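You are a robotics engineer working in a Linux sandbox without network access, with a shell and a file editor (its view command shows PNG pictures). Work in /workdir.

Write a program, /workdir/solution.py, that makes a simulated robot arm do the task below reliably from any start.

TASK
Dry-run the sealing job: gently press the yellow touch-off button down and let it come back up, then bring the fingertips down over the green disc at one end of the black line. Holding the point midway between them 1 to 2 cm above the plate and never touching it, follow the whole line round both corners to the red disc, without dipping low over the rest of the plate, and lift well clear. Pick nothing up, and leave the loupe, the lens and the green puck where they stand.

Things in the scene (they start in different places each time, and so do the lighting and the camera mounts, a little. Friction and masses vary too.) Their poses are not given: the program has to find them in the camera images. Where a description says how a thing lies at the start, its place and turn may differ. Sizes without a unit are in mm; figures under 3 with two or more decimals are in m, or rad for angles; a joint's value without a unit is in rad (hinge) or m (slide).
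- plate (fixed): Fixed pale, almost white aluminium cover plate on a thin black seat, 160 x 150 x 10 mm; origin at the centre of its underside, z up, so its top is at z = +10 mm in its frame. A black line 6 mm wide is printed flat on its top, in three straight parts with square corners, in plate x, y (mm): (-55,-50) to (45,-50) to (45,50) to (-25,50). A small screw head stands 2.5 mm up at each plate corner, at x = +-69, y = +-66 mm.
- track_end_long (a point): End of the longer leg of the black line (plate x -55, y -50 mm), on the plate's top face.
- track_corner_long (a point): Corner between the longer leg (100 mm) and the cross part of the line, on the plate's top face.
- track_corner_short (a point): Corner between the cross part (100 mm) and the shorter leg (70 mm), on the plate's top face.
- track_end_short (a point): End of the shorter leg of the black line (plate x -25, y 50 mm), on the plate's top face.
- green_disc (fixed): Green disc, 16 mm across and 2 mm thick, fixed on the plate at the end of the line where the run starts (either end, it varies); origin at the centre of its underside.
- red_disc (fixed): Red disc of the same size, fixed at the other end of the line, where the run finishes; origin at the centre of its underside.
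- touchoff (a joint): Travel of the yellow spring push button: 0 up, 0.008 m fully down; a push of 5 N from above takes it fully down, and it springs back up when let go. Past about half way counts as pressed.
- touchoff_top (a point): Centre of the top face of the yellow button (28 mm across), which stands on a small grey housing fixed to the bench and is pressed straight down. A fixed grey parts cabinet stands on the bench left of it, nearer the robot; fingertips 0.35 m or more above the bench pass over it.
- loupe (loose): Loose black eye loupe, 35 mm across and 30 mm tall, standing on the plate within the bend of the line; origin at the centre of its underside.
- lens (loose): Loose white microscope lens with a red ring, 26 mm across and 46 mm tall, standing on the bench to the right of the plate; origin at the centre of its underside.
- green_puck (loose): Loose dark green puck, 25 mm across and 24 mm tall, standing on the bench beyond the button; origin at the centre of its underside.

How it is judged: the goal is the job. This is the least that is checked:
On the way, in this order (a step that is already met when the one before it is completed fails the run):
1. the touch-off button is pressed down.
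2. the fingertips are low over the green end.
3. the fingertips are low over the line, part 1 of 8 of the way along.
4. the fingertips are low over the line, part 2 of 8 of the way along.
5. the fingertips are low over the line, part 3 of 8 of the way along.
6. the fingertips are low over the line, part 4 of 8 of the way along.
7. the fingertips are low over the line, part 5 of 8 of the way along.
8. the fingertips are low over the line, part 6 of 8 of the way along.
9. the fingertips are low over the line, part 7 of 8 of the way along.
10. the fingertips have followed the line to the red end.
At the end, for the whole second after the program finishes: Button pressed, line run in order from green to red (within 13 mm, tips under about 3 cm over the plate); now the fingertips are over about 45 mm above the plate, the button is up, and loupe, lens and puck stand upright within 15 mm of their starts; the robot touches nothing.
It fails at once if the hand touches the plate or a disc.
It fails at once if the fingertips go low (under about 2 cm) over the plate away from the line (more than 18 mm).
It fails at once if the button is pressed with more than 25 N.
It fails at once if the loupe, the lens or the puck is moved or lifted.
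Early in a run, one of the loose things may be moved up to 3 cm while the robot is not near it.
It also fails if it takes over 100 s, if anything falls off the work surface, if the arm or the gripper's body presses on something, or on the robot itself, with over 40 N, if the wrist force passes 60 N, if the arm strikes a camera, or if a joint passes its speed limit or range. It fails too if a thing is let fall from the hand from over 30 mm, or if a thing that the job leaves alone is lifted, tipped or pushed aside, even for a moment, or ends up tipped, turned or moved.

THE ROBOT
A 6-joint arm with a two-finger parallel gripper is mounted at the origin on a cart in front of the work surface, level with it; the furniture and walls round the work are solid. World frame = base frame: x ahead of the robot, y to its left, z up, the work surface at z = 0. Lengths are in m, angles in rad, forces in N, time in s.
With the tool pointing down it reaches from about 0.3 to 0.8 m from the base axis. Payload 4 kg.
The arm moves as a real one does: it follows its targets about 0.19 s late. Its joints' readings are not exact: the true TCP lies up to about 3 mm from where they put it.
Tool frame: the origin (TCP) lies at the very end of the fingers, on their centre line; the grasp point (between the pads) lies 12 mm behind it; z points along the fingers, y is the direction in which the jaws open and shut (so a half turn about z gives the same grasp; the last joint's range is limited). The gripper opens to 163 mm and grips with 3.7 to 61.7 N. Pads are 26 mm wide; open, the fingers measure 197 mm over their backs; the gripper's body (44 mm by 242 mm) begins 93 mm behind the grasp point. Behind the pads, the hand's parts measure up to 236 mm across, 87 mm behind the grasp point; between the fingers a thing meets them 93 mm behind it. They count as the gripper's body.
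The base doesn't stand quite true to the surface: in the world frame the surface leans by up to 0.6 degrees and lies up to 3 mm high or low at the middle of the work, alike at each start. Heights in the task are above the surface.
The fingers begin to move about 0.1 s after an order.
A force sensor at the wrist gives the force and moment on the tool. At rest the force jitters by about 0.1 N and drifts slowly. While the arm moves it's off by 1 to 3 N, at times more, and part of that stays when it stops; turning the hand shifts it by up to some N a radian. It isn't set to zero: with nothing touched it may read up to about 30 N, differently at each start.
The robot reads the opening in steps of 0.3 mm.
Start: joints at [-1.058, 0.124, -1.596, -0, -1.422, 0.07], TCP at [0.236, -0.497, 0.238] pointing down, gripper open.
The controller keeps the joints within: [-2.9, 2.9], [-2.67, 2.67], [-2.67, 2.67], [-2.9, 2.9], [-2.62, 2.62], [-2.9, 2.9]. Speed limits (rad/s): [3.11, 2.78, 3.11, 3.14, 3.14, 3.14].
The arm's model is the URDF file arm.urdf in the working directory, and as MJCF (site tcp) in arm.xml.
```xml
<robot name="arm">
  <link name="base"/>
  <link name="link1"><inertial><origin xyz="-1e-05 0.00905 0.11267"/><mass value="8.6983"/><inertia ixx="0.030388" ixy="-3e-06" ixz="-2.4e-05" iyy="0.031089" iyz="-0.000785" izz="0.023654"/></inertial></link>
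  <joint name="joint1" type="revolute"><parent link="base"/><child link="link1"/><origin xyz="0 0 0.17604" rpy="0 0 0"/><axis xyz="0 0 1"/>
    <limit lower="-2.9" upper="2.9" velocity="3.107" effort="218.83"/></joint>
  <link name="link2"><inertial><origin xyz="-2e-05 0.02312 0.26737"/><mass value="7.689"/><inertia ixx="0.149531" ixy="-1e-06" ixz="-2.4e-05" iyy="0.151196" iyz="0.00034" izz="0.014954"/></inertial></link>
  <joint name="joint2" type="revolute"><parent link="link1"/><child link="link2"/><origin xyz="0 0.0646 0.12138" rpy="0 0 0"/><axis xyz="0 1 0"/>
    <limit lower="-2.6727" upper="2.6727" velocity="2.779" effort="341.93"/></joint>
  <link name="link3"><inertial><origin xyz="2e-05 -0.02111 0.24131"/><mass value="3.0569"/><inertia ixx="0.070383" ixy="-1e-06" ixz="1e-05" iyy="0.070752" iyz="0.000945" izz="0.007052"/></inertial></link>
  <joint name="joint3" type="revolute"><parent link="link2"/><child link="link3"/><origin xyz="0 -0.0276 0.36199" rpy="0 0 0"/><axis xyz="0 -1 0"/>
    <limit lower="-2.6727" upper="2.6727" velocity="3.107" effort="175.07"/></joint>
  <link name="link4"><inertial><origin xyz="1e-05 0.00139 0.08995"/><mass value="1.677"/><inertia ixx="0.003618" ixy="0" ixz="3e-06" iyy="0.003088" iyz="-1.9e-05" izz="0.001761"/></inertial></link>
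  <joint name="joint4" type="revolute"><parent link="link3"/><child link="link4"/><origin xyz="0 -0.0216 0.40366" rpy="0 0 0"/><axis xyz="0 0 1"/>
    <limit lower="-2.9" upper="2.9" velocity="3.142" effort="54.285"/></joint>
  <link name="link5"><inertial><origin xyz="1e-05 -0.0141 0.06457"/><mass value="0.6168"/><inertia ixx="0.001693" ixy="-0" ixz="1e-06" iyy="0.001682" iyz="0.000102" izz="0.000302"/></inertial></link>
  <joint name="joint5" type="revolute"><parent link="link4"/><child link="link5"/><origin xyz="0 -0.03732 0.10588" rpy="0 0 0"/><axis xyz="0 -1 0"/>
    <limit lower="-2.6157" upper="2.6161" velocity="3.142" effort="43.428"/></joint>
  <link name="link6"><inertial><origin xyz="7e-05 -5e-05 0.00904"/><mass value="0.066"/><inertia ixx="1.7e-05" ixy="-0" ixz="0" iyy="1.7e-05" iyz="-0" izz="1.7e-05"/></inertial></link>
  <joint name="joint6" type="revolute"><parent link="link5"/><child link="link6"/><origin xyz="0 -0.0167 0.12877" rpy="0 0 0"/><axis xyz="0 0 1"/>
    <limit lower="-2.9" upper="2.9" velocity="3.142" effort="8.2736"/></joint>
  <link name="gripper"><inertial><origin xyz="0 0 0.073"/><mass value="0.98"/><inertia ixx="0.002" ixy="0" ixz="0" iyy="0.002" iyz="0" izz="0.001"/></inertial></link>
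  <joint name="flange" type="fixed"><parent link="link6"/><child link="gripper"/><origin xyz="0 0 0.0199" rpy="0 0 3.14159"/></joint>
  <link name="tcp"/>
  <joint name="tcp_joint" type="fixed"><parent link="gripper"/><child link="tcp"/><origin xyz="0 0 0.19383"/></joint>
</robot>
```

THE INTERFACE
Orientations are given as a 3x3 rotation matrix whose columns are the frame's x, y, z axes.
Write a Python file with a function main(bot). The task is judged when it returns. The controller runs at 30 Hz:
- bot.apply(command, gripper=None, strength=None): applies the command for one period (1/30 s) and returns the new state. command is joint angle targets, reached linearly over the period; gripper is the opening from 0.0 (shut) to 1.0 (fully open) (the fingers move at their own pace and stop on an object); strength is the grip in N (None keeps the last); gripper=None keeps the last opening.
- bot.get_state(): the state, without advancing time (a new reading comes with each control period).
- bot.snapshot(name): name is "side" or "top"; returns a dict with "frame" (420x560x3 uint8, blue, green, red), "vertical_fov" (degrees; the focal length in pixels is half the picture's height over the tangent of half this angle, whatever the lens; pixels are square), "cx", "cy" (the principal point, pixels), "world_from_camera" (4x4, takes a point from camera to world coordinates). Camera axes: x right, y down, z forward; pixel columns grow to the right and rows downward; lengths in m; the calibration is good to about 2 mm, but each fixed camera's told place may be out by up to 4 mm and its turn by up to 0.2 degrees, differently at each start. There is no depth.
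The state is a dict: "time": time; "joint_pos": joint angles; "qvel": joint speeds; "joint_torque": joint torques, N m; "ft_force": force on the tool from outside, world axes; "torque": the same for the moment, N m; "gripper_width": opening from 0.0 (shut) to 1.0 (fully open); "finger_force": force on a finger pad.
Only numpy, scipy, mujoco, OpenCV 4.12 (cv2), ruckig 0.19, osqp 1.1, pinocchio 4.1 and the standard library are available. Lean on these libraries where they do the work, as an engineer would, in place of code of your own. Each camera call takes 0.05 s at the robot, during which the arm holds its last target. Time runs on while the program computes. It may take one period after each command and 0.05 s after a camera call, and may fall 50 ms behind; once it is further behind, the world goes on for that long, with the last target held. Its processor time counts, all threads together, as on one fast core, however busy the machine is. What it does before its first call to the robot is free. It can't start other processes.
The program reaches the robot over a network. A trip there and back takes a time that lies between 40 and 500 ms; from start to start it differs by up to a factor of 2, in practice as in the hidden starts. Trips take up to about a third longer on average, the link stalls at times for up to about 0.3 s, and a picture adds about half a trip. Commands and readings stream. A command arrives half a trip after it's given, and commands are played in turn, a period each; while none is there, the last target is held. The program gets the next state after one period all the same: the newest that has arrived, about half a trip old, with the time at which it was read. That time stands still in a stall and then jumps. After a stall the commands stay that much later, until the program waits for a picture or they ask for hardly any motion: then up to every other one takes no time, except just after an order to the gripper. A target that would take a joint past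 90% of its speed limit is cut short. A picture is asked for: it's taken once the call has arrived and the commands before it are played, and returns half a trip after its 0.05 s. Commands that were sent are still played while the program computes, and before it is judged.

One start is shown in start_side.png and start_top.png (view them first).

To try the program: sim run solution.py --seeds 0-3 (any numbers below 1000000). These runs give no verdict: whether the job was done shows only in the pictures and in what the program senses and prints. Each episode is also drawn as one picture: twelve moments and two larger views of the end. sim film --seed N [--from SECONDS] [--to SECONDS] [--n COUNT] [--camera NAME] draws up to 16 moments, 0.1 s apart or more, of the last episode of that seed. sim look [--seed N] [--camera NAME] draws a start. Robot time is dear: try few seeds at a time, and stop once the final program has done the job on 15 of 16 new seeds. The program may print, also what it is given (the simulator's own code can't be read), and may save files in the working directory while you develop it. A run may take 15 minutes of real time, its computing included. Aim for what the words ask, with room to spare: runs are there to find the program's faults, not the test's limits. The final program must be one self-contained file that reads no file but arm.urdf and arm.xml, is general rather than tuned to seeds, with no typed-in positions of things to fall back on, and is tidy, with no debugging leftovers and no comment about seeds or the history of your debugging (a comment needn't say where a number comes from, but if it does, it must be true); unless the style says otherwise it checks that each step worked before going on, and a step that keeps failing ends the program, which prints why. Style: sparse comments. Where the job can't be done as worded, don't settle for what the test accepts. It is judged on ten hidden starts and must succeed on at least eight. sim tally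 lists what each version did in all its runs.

View /workdir/start_side.png

View /workdir/start_top.png

```bash
cd /workdir; ls -la; cat arm.xml; sim --help
```

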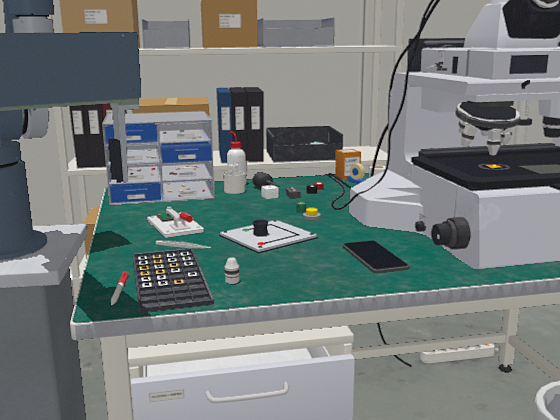

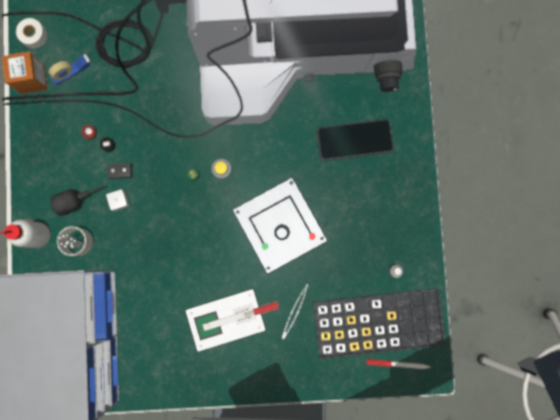

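```text
total 648
drwxr-xr-x  3 agent agent   4096 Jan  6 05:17 .
drwxr-xr-x 23 root  root    4096 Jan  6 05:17 ..
-rw-r--r--  1 agent agent   3061 Jan  1  1970 arm.urdf
-rw-r--r--  1 agent agent   2092 Jan  1  1970 arm.xml
drwxr-xr-x  2 agent agent   4096 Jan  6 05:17 pics
-rw-r--r--  1 agent agent 355736 Jan  1  1970 start_side.png
-rw-r--r--  1 agent agent 285033 Jan  1  1970 start_top.png
<mujoco model="arm">
  <compiler angle="radian" eulerseq="XYZ"/>
  <worldbody>
    <body name="link1" pos="0 0 0.17604" euler="0 0 0">
      <joint name="joint1" axis="0 0 1" range="-2.9 2.9" armature="6.97"/>
      <inertial pos="-1e-05 0.00905 0.11267" mass="8.6983" fullinertia="0.030388 0.031089 0.023654 -3e-06 -2.4e-05 -0.000785"/>
      <body name="link2" pos="0 0.0646 0.12138" euler="0 0 0">
        <joint name="joint2" axis="0 1 0" range="-2.6727 2.6727" armature="19"/>
        <inertial pos="-2e-05 0.02312 0.26737" mass="7.689" fullinertia="0.149531 0.151196 0.014954 -1e-06 -2.4e-05 0.00034"/>
        <body name="link3" pos="0 -0.0276 0.36199" euler="0 0 0">
          <joint name="joint3" axis="0 -1 0" range="-2.6727 2.6727" armature="6.48"/>
          <inertial pos="2e-05 -0.02111 0.24131" mass="3.0569" fullinertia="0.070383 0.070752 0.007052 -1e-06 1e-05 0.000945"/>
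          <body name="link4" pos="0 -0.0216 0.40366" euler="0 0 0">
            <joint name="joint4" axis="0 0 1" range="-2.9 2.9" armature="0.36"/>
            <inertial pos="1e-05 0.00139 0.08995" mass="1.677" fullinertia="0.003618 0.003088 0.001761 0 3e-06 -1.9e-05"/>
            <body name="link5" pos="0 -0.03732 0.10588" euler="0 0 0">
              <joint name="joint5" axis="0 -1 0" range="-2.6157 2.6161" armature="0.337"/>
              <inertial pos="1e-05 -0.0141 0.06457" mass="0.6168" fullinertia="0.001693 0.001682 0.000302 -0 1e-06 0.000102"/>
              <body name="link6" pos="0 -0.0167 0.12877" euler="0 0 0">
                <joint name="joint6" axis="0 0 1" range="-2.9 2.9" armature="0.021"/>
                <inertial pos="7e-05 -5e-05 0.00904" mass="0.066" fullinertia="1.7e-05 1.7e-05 1.7e-05 -0 0 -0"/>
                <body name="gripper" pos="0 0 0.0199" euler="0 0 3.14159">
                  <inertial pos="0 0 0.073" mass="0.98" diaginertia="0.002 0.002 0.001"/>
                  <site name="tcp" pos="0 0 0.19383"/>
                </body>
              </body>
            </body>
          </body>
        </body>
      </body>
    </body>
  </worldbody>
</mujoco>usage: sim [-h] {run,look,film,tally} ...

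positional arguments:
  {run,look,film,tally}

options:
  -h, --help            show this help message and exit
```

```bash
cd /workdir; for c in run look film tally; do sim $c --help; done; ls pics; mkdir -p data
cat > grab.py <<'E'
import numpy as np, pickle, time, os
def main(bot):
    s=bot.get_state(); print(s)
    out={}
    for n in ['top','side']:
        out[n]=[]
        for i in range(2):
            out[n].append(bot.snapshot(n))
        print({k:v for k,v in out[n][0].items() if k!='frame'})
    k=len(os.listdir('/workdir/data'))
    pickle.dump(out,open(f'/workdir/data/s{k}_{int(abs(s["ft_force"][0])*1000)}.pkl','wb'))
    for i in range(5):
        print(bot.apply(s['joint_pos'])['time'])
E
sim run grab.py --seeds 0-1; ls data pics
```

```text
usage: sim run [-h] [--seeds SEEDS] [--film] program

positional arguments:
  program

options:
  -h, --help     show this help message and exit
  --seeds SEEDS
  --film
usage: sim look [-h] [--seed SEED] [--camera CAMERA]

options:
  -h, --help       show this help message and exit
  --seed SEED
  --camera CAMERA
usage: sim film [-h] [--seed SEED] [--from START] [--to STOP] [--n N]
                [--camera CAMERA]

options:
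  -h, --help       show this help message and exit
  --seed SEED
  --from START
  --to STOP
  --n N
  --camera CAMERA
usage: sim tally [-h] [program]

positional arguments:
  program

options:
  -h, --help  show this help message and exit
seed 0: ran (2.98 s)
  peaks (forces smoothed over 0.04 s; joint_speed as a share of its limit): {'wrist_N': 0.04, 'joint_speed': 0.0}
  printed:
    {'time': 0.0, 'joint_pos': array([-1.05770784e+00,  1.24339285e-01, -1.59703510e+00,  4.84211611e-05,
           -1.42179896e+00,  7.02851197e-02]), 'qvel': array([ 0.00081787, -0.00067393, -0.00178767, -0.00036096, -0.00198007,
           -0.00021607]), 'joint_torque': array([ 1.44180522e-01, -3.72643782e+01,  2.34829489e+01, -8.50866732e-01,
           -1.47479479e-02,  1.53921992e-02]), 'ft_force': array([  7.79756781,  15.08263186, -25.26951272]), 'torque': array([ 0.47003887, -0.02170117,  0.13277002]), 'finger_force': 0.0, 'gripper_width': 0.9993387215282881}
    {'vertical_fov': 37.256065762066726, 'cx': 275.2904058741262, 'cy': 210.93738775816016, 'world_from_camera': array([[ 0.00409946, -0.9956671 ,  0.09289898,  0.470717  ],
           [-0.99997925, -0.00454338, -0.00456747, -0.00190249],
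           [ 0.00496975, -0.09287833, -0.99566506,  1.35888852],
           [ 0.        ,  0.        ,  0.        ,  1.        ]])}
    {'vertical_fov': 37.82316960626977, 'cx': 269.8193736346723, 'cy': 219.30546283951523, 'world_from_camera': array([[ 0.99203409, -0.05641756,  0.1126296 ,  0.4292854 ],
           [-0.12394959, -0.2776926 ,  0.95264018, -1.28008192],
           [-0.02246922, -0.95901193, -0.28247346,  0.4239461 ],
           [ 0.        ,  0.        ,  0.        ,  1.        ]])}
    1.325
    1.3583
    1.3917
    1.4167
    1.475
seed 1: ran (2.55 s)
  peaks (forces smoothed over 0.04 s; joint_speed as a share of its limit): {'wrist_N': 0.04, 'joint_speed': 0.0}
  printed:
    {'time': 0.0, 'joint_pos': array([-1.05770086e+00,  1.24345682e-01, -1.59704484e+00,  4.14727304e-05,
           -1.42179699e+00,  7.03035838e-02]), 'qvel': array([-2.28993891e-04,  6.40386318e-05, -1.56439296e-03,  2.06086689e-04,
            9.33039812e-04,  1.10483852e-03]), 'joint_torque': array([ 1.52514823e-01, -3.73147757e+01,  2.35019706e+01, -8.45159162e-01,
            2.77217916e-02,  3.58089555e-02]), 'ft_force': array([  2.27249495, -14.31047563,  -6.51424447]), 'torque': array([0.03952495, 0.00932936, 0.00290648]), 'finger_force': 0.0, 'gripper_width': 0.9993387215282881}
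    {'vertical_fov': 37.256065762066726, 'cx': 275.2904058741262, 'cy': 210.93738775816016, 'world_from_camera': array([[-0.01932984, -0.99748601,  0.06817635,  0.47296016],
           [-0.99976662,  0.01862599, -0.01094468, -0.01335692],
           [ 0.00964732, -0.068372  , -0.99761325,  1.35602287],
           [ 0.        ,  0.        ,  0.        ,  1.        ]])}
    {'vertical_fov': 37.82316960626977, 'cx': 269.8193736346723, 'cy': 219.30546283951523, 'world_from_camera': array([[ 0.99403517, -0.04529943,  0.09920707,  0.44686463],
           [-0.10840602, -0.31094022,  0.94422683, -1.27481176],
           [-0.01192546, -0.94934933, -0.31399624,  0.44685182],
           [ 0.        ,  0.        ,  0.        ,  1.        ]])}
    0.9667
    1.0
    1.0333
    1.0667
    1.1
seed 0 drawn, picture: /workdir/pics/film_2_0.png
seed 1 drawn, picture: /workdir/pics/film_2_1.png
2 run
data:
s0_2272.pkl
s1_7797.pkl

pics:
film_2_0.png
film_2_1.png
```

```bash
cd /workdir; for s in 2 3 4 5 6 7; do sim look --seed $s; done; ls pics
cat > v.py <<'E'
import pickle,glob,cv2,numpy as np
rows=[]
for f in sorted(glob.glob('data/*.pkl')):
    d=pickle.load(open(f,'rb'))
    a=cv2.resize(d['top'][0]['frame'][130:310,170:370],None,fx=4,fy=4,interpolation=cv2.INTER_CUBIC)
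    b=cv2.resize(d['side'][0]['frame'][140:320,180:380],None,fx=4,fy=4,interpolation=cv2.INTER_CUBIC)
    rows.append(np.hstack([a,b]))
cv2.imwrite('z.png',np.vstack(rows))
E
python3 v.py
```

View /workdir/z.png

View /workdir/pics/film_2_0.png

```text
picture: /workdir/pics/look_1.png
picture: /workdir/pics/look_2.png
picture: /workdir/pics/look_3.png
picture: /workdir/pics/look_4.png
picture: /workdir/pics/look_5.png
picture: /workdir/pics/look_6.png
film_2_0.png
film_2_1.png
look_1.png
look_2.png
look_3.png
look_4.png
look_5.png
look_6.png
```

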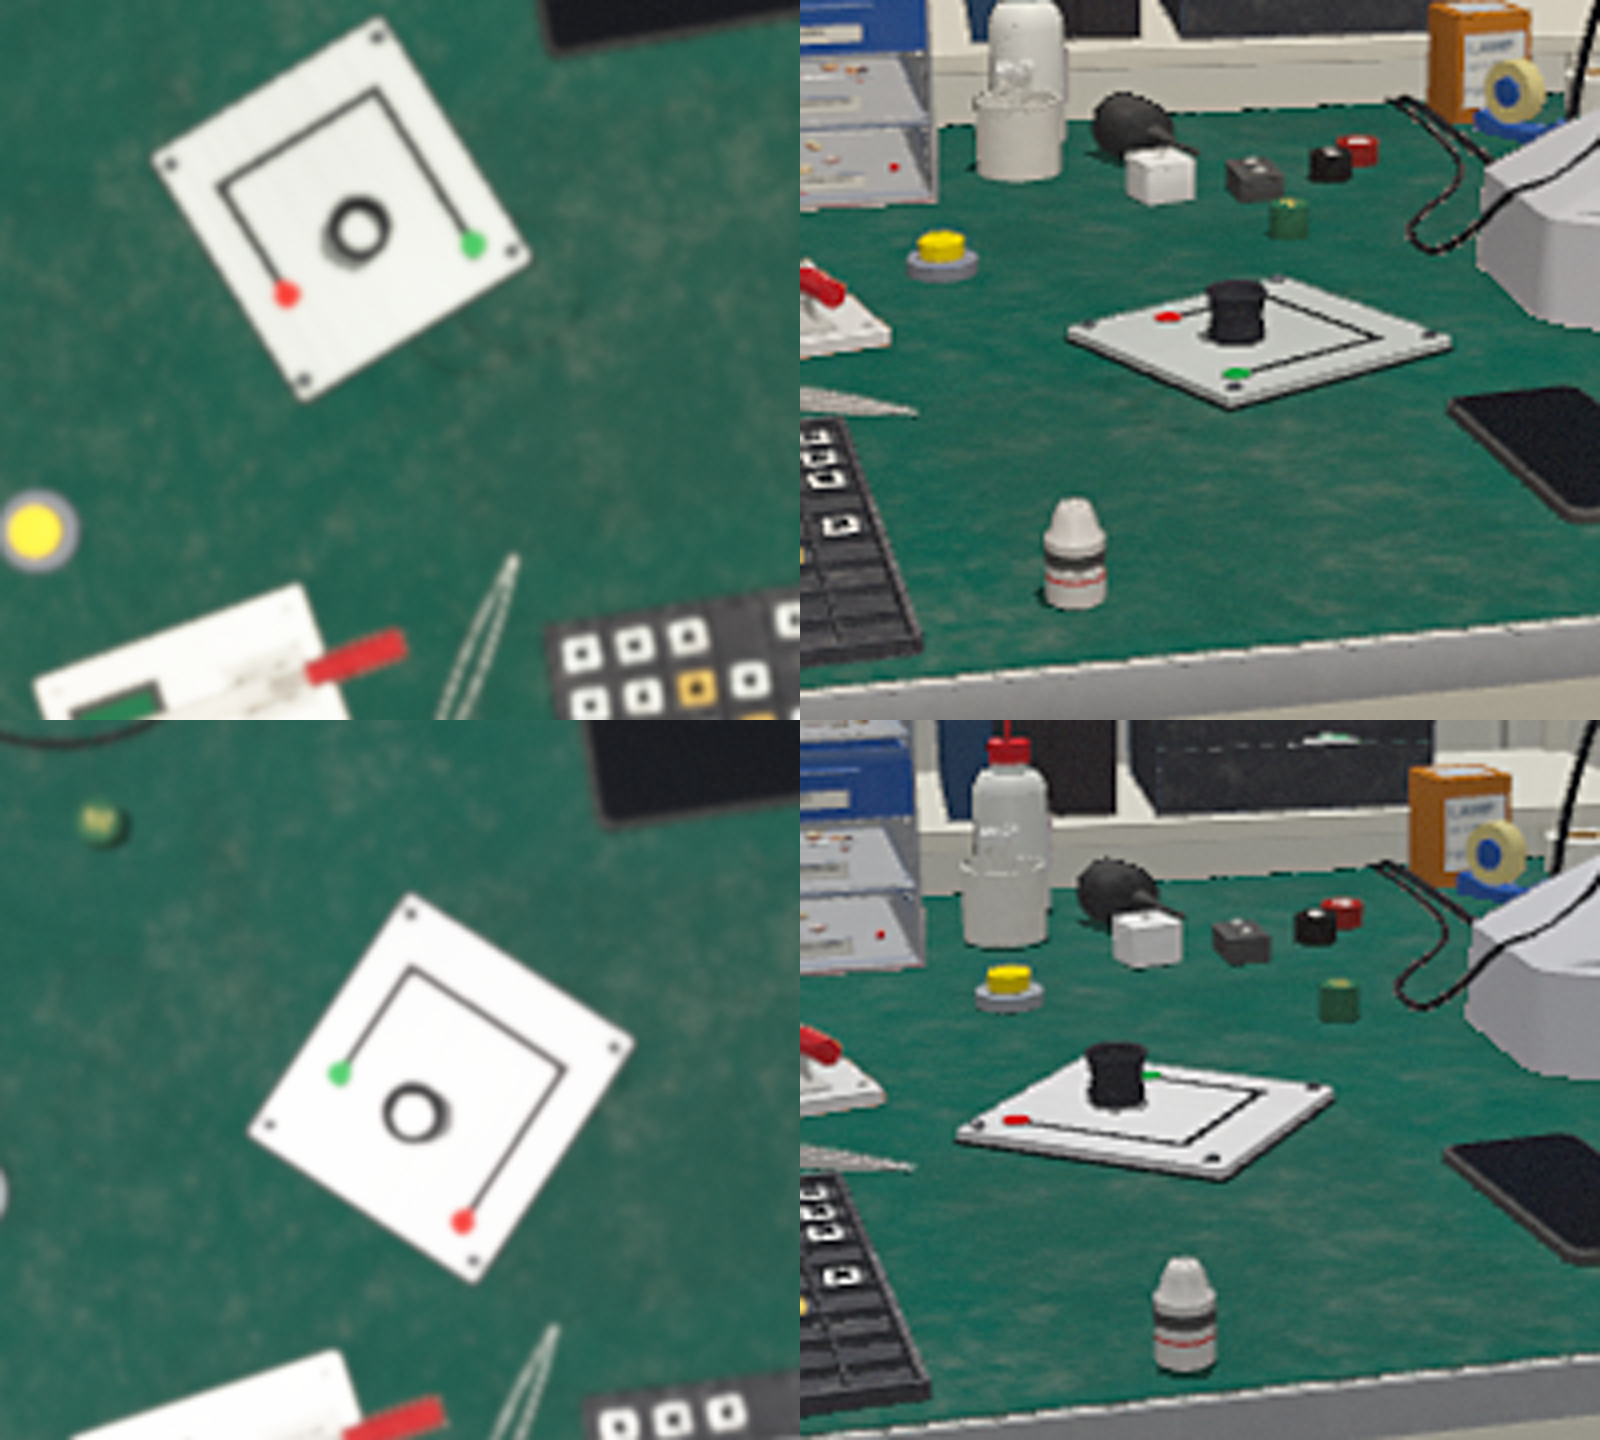

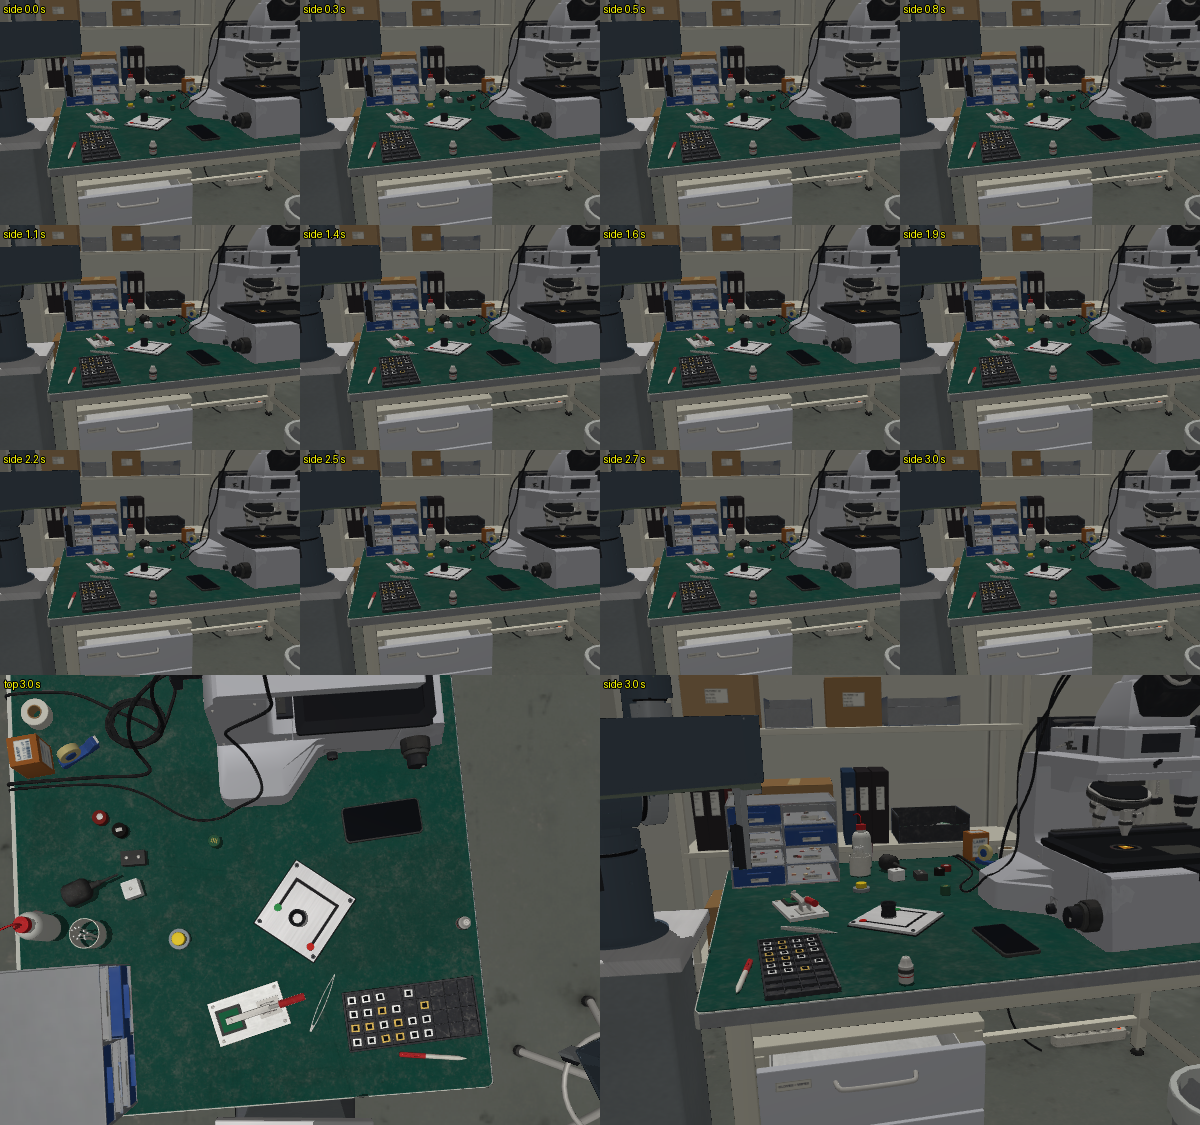

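```bash
cd /workdir; python3 -c "
import cv2,numpy as np
im=[cv2.imread(f'pics/look_{i}.png') for i in range(1,7)];print(im[0].shape)
cv2.imwrite('z.png',np.vstack([np.hstack(im[i:i+2]) for i in (0,2,4)]))"
```

View /workdir/z.png

```text
(420, 560, 3)
```

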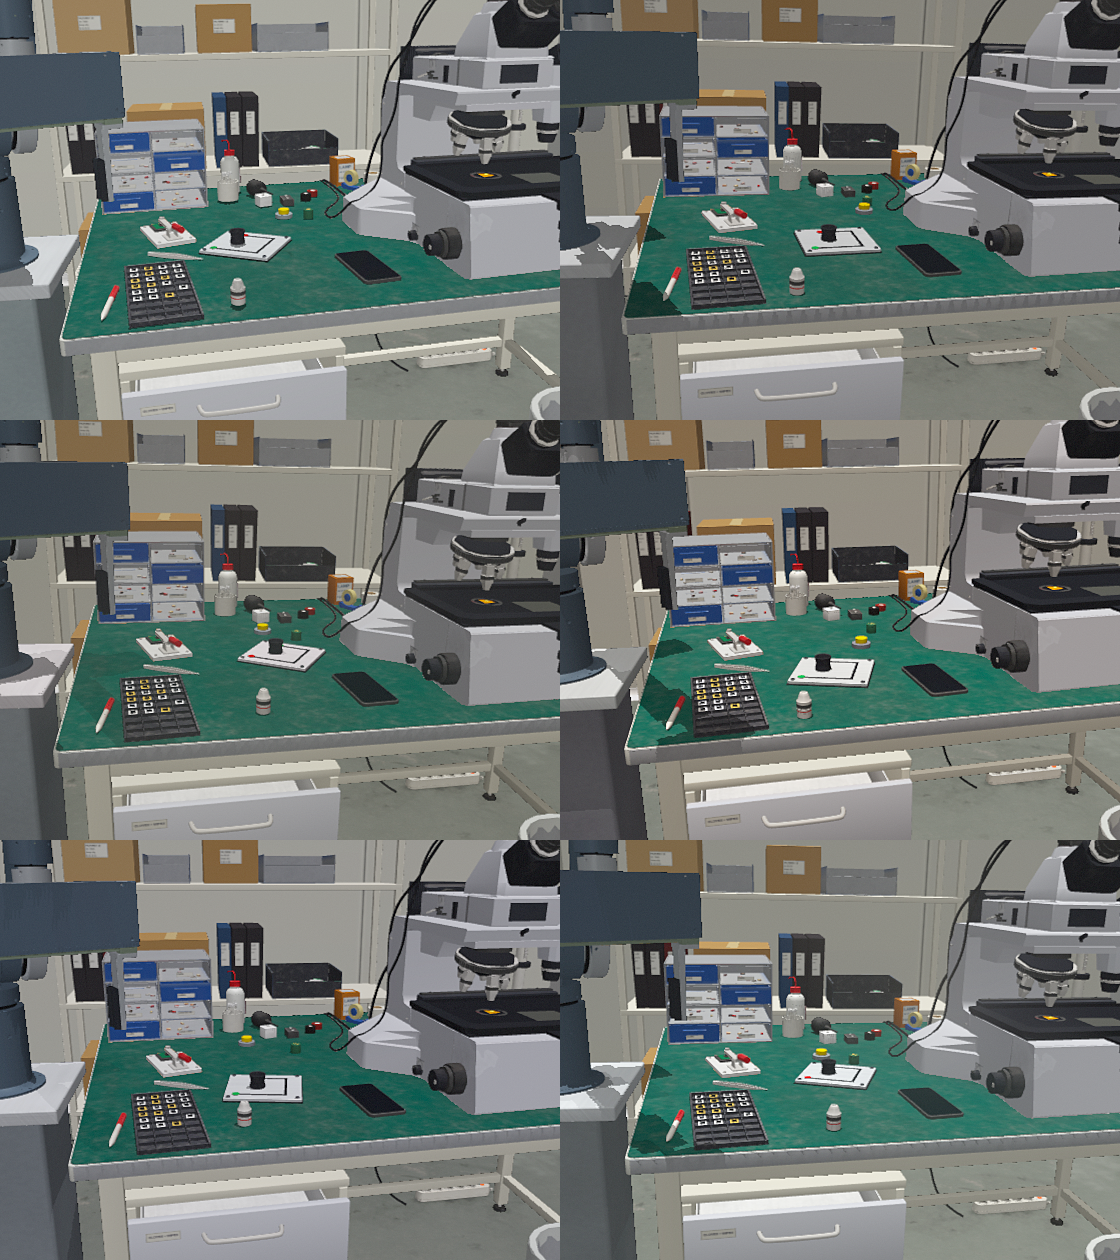

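```bash
cd /workdir; mkdir -p looks; for s in $(seq 2 25); do for c in top side; do p=$(sim look --seed $s --camera $c | awk '{print $2}'); mv $p looks/${c}_$s.png; done; done; python3 -c "
import cv2,numpy as np
im=[cv2.imread(f'looks/top_{i}.png')[40:360,40:440] for i in range(2,26)]
cv2.imwrite('z.png',np.vstack([np.hstack(im[i:i+4]) for i in range(0,24,4)]))"
```

View /workdir/z.png

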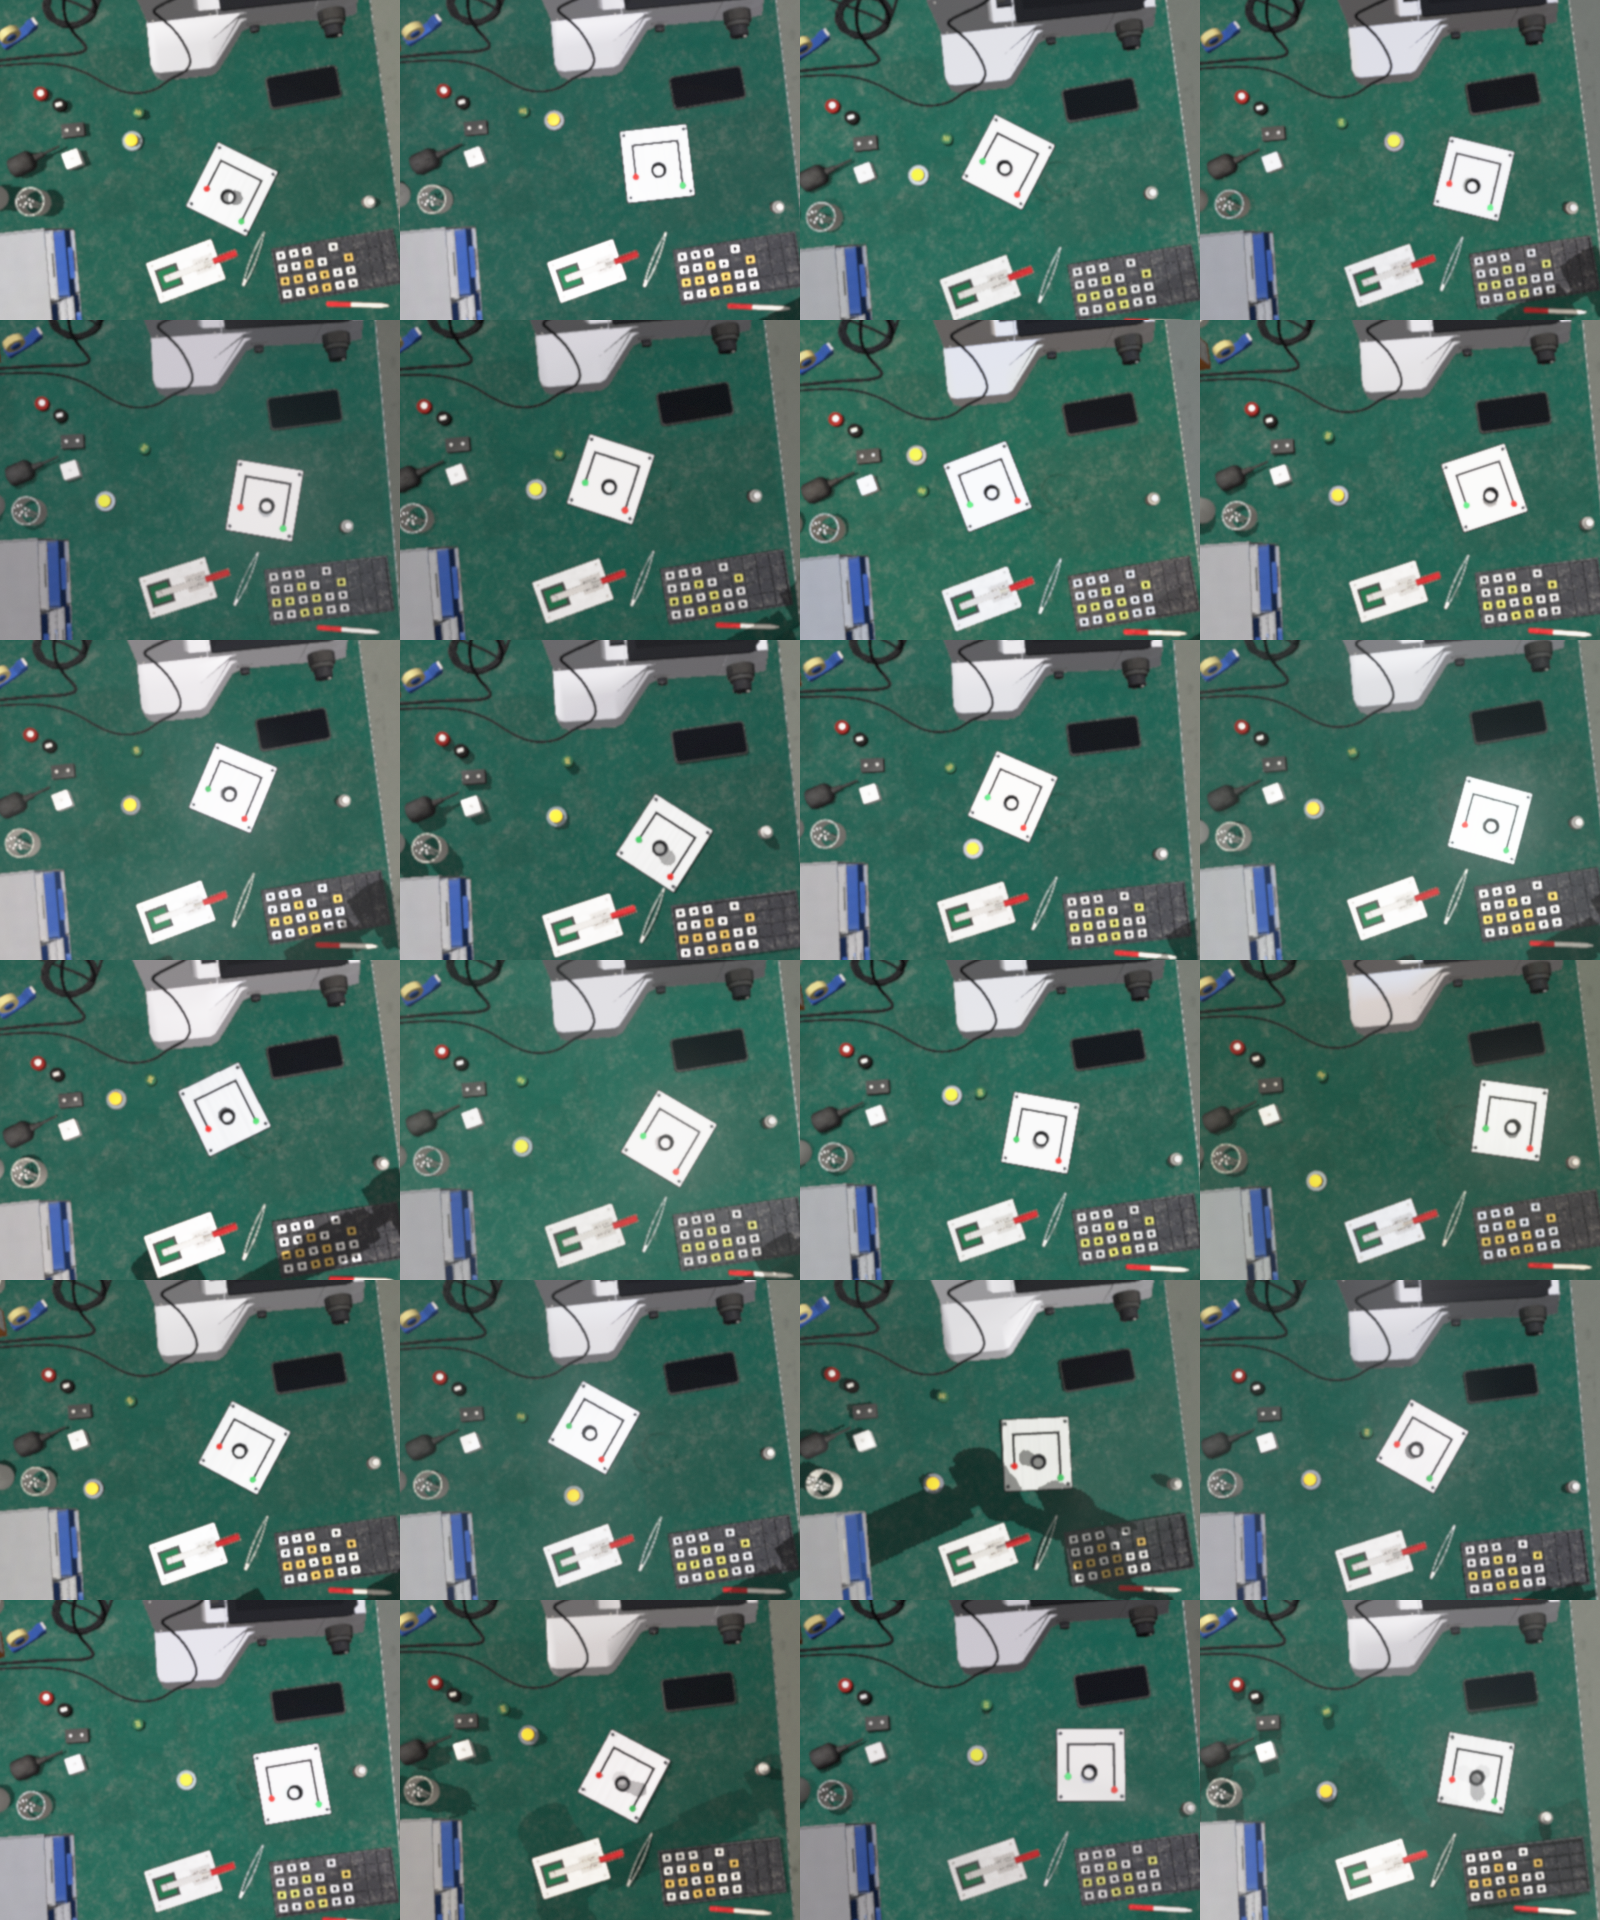

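```bash
cd /workdir; cat > arm_part.py <<'E'
import cv2
import mujoco
import numpy as np
from ruckig import InputParameter, Ruckig, Trajectory
from scipy.optimize import least_squares
from scipy.spatial.transform import Rotation

DT = 1 / 30


class Failure(Exception):
    pass


def hand(jaw_heading, tilt=0.0):
    """Fingers down, jaws along the given heading, tips swung about the jaw axis by tilt."""
    c, s = np.cos(jaw_heading), np.sin(jaw_heading)
    down = np.array([[-s, c, 0], [c, s, 0], [0, 0, -1.0]])
    return down @ Rotation.from_euler("y", tilt).as_matrix()


class Arm:
    def __init__(self, bot):
        self.model = mujoco.MjModel.from_xml_path("arm.xml")
        self.data = mujoco.MjData(self.model)
        self.bot = bot
        self.state = bot.get_state()
        self.q = np.array(self.state["joint_pos"])

    def fk(self, q):
        self.data.qpos[:] = q
        mujoco.mj_kinematics(self.model, self.data)
        site = self.data.site("tcp")
        return site.xpos.copy(), site.xmat.reshape(3, 3).copy()

    def ik(self, pos, rot):
        q, jac = self.q.copy(), np.zeros((6, 6))
        for _ in range(20):
            p, r = self.fk(q)
            error = np.r_[pos - p, Rotation.from_matrix(rot @ r.T).as_rotvec()]
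            if np.abs(error).max() < 1e-6:
                if np.all(np.abs(q) < self.model.jnt_range[:, 1] - 0.03):
                    return q
                break
            mujoco.mj_comPos(self.model, self.data)
            mujoco.mj_jacSite(self.model, self.data, jac[:3], jac[3:], 0)
            q += np.linalg.solve(jac, error)
        raise Failure(f"the arm cannot reach {np.round(pos, 3)}")

    def send(self, q, gripper=None):
        self.q = q
        self.state = self.bot.apply(q, gripper=gripper)

    def move(self, pos, rot=None, speed=0.25):
        p0, r0 = self.fk(self.q)
        turn = np.zeros(3) if rot is None else Rotation.from_matrix(rot @ r0.T).as_rotvec()
        length = max(np.linalg.norm(pos - p0), 0.25 * np.linalg.norm(turn), 1e-5)
        plan, path = InputParameter(1), Trajectory(1)
        plan.target_position = [length]
        plan.max_velocity, plan.max_acceleration, plan.max_jerk = [speed], [0.5], [3.0]
        Ruckig(1).calculate(plan, path)
        for t in np.arange(DT, path.duration + DT, DT):
            s = path.at_time(min(t, path.duration))[0][0] / length
            self.send(self.ik(p0 + s * (pos - p0), Rotation.from_rotvec(s * turn).as_matrix() @ r0))
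E
cat arm_part.py > probe.py; cat >> probe.py <<'E'
import pickle
def main(bot):
    a=Arm(bot); out=[]
    def snap(tag):
        for i in range(30): a.send(a.q)
        print(tag,a.state['time'],np.round(a.q,2),np.round((a.fk(a.state['joint_pos'])[0]-a.fk(a.q)[0])*1e3,2),a.state['gripper_width'],a.state['ft_force'])
        out.append(dict(tag=tag,top=bot.snapshot('top'),side=bot.snapshot('side'),state=a.state,pose=a.fk(a.state['joint_pos'])))
    print(a.fk(a.q))
    r0=a.fk(a.q)[1]; h=np.arctan2(r0[1,1],r0[0,1]); print(h)
    snap('start')
    a.send(a.q,0.0)
    a.move(np.array([0.55,-0.05,0.16]),hand(0.0))
    a.move(np.array([0.55,-0.05,0.08])); snap('x')
    a.move(np.array([0.55,-0.05,0.08]),hand(0.0,0.6)); snap('x tilt')
    for i in range(10):a.send(a.q,0.2)
    snap('x tilt open')
    a.send(a.q,0.0)
    a.move(np.array([0.55,-0.05,0.08]),hand(0.0,-0.6)); snap('x tilt-')
    a.move(np.array([0.55,-0.05,0.08]),hand(np.pi/2)); snap('y')
    a.move(np.array([0.55,-0.05,0.08]),hand(np.pi/2,-0.6)); snap('y tilt')
    pickle.dump(out,open('/workdir/probe.pkl','wb'))
E
python3 - <<'E'
import sys; sys.path.insert(0,'.')
import numpy as np, probe
class B:
    q=np.array([-1.058, 0.124, -1.596, -0, -1.422, 0.07])
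    def get_state(s): return dict(joint_pos=s.q,time=0,gripper_width=0,ft_force=0)
    def apply(s,q,gripper=None): s.q=q; return s.get_state()
    def snapshot(s,n): return None
probe.main(B())
E
```

```text
(array([ 0.23545572, -0.49690707,  0.23838714]), array([[ 4.28470135e-01, -9.03555922e-01, -1.99850585e-04],
       [-9.03555852e-01, -4.28470181e-01,  3.54951873e-04],
       [-4.06348883e-04,  2.84898887e-05, -9.99999917e-01]]))
-2.6987936674166857
start 0 [-1.06  0.12 -1.6   0.   -1.42  0.07] [0. 0. 0.] 0 0
x 0 [-0.02  0.26 -1.77 -0.   -1.11 -1.59] [0. 0. 0.] 0 0
x tilt 0 [-0.37  0.46 -1.59  0.57 -1.37 -2.13] [0. 0. 0.] 0 0
x tilt open 0 [-0.37  0.46 -1.59  0.57 -1.37 -2.13] [0. 0. 0.] 0 0
x tilt- 0 [ 0.31  0.38 -1.81 -0.61 -1.22 -0.97] [0. 0. 0.] 0 0
Traceback (most recent call last):
  File "<stdin>", line 8, in <module>
  File "/workdir/probe.py", line 83, in main
    a.move(np.array([0.55,-0.05,0.08]),hand(np.pi/2)); snap('y')
    ~~~~~~^^^^^^^^^^^^^^^^^^^^^^^^^^^^^^^^^^^^^^^^^^^
  File "/workdir/probe.py", line 64, in move
    self.send(self.ik(p0 + s * (pos - p0), Rotation.from_rotvec(s * turn).as_matrix() @ r0))
              ~~~~~~~^^^^^^^^^^^^^^^^^^^^^^^^^^^^^^^^^^^^^^^^^^^^^^^^^^^^^^^^^^^^^^^^^^^^^^
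  File "/workdir/probe.py", line 48, in ik
    raise Failure(f"the arm cannot reach {np.round(pos, 3)}")
probe.Failure: the arm cannot reach [ 0.55 -0.05  0.08]
```

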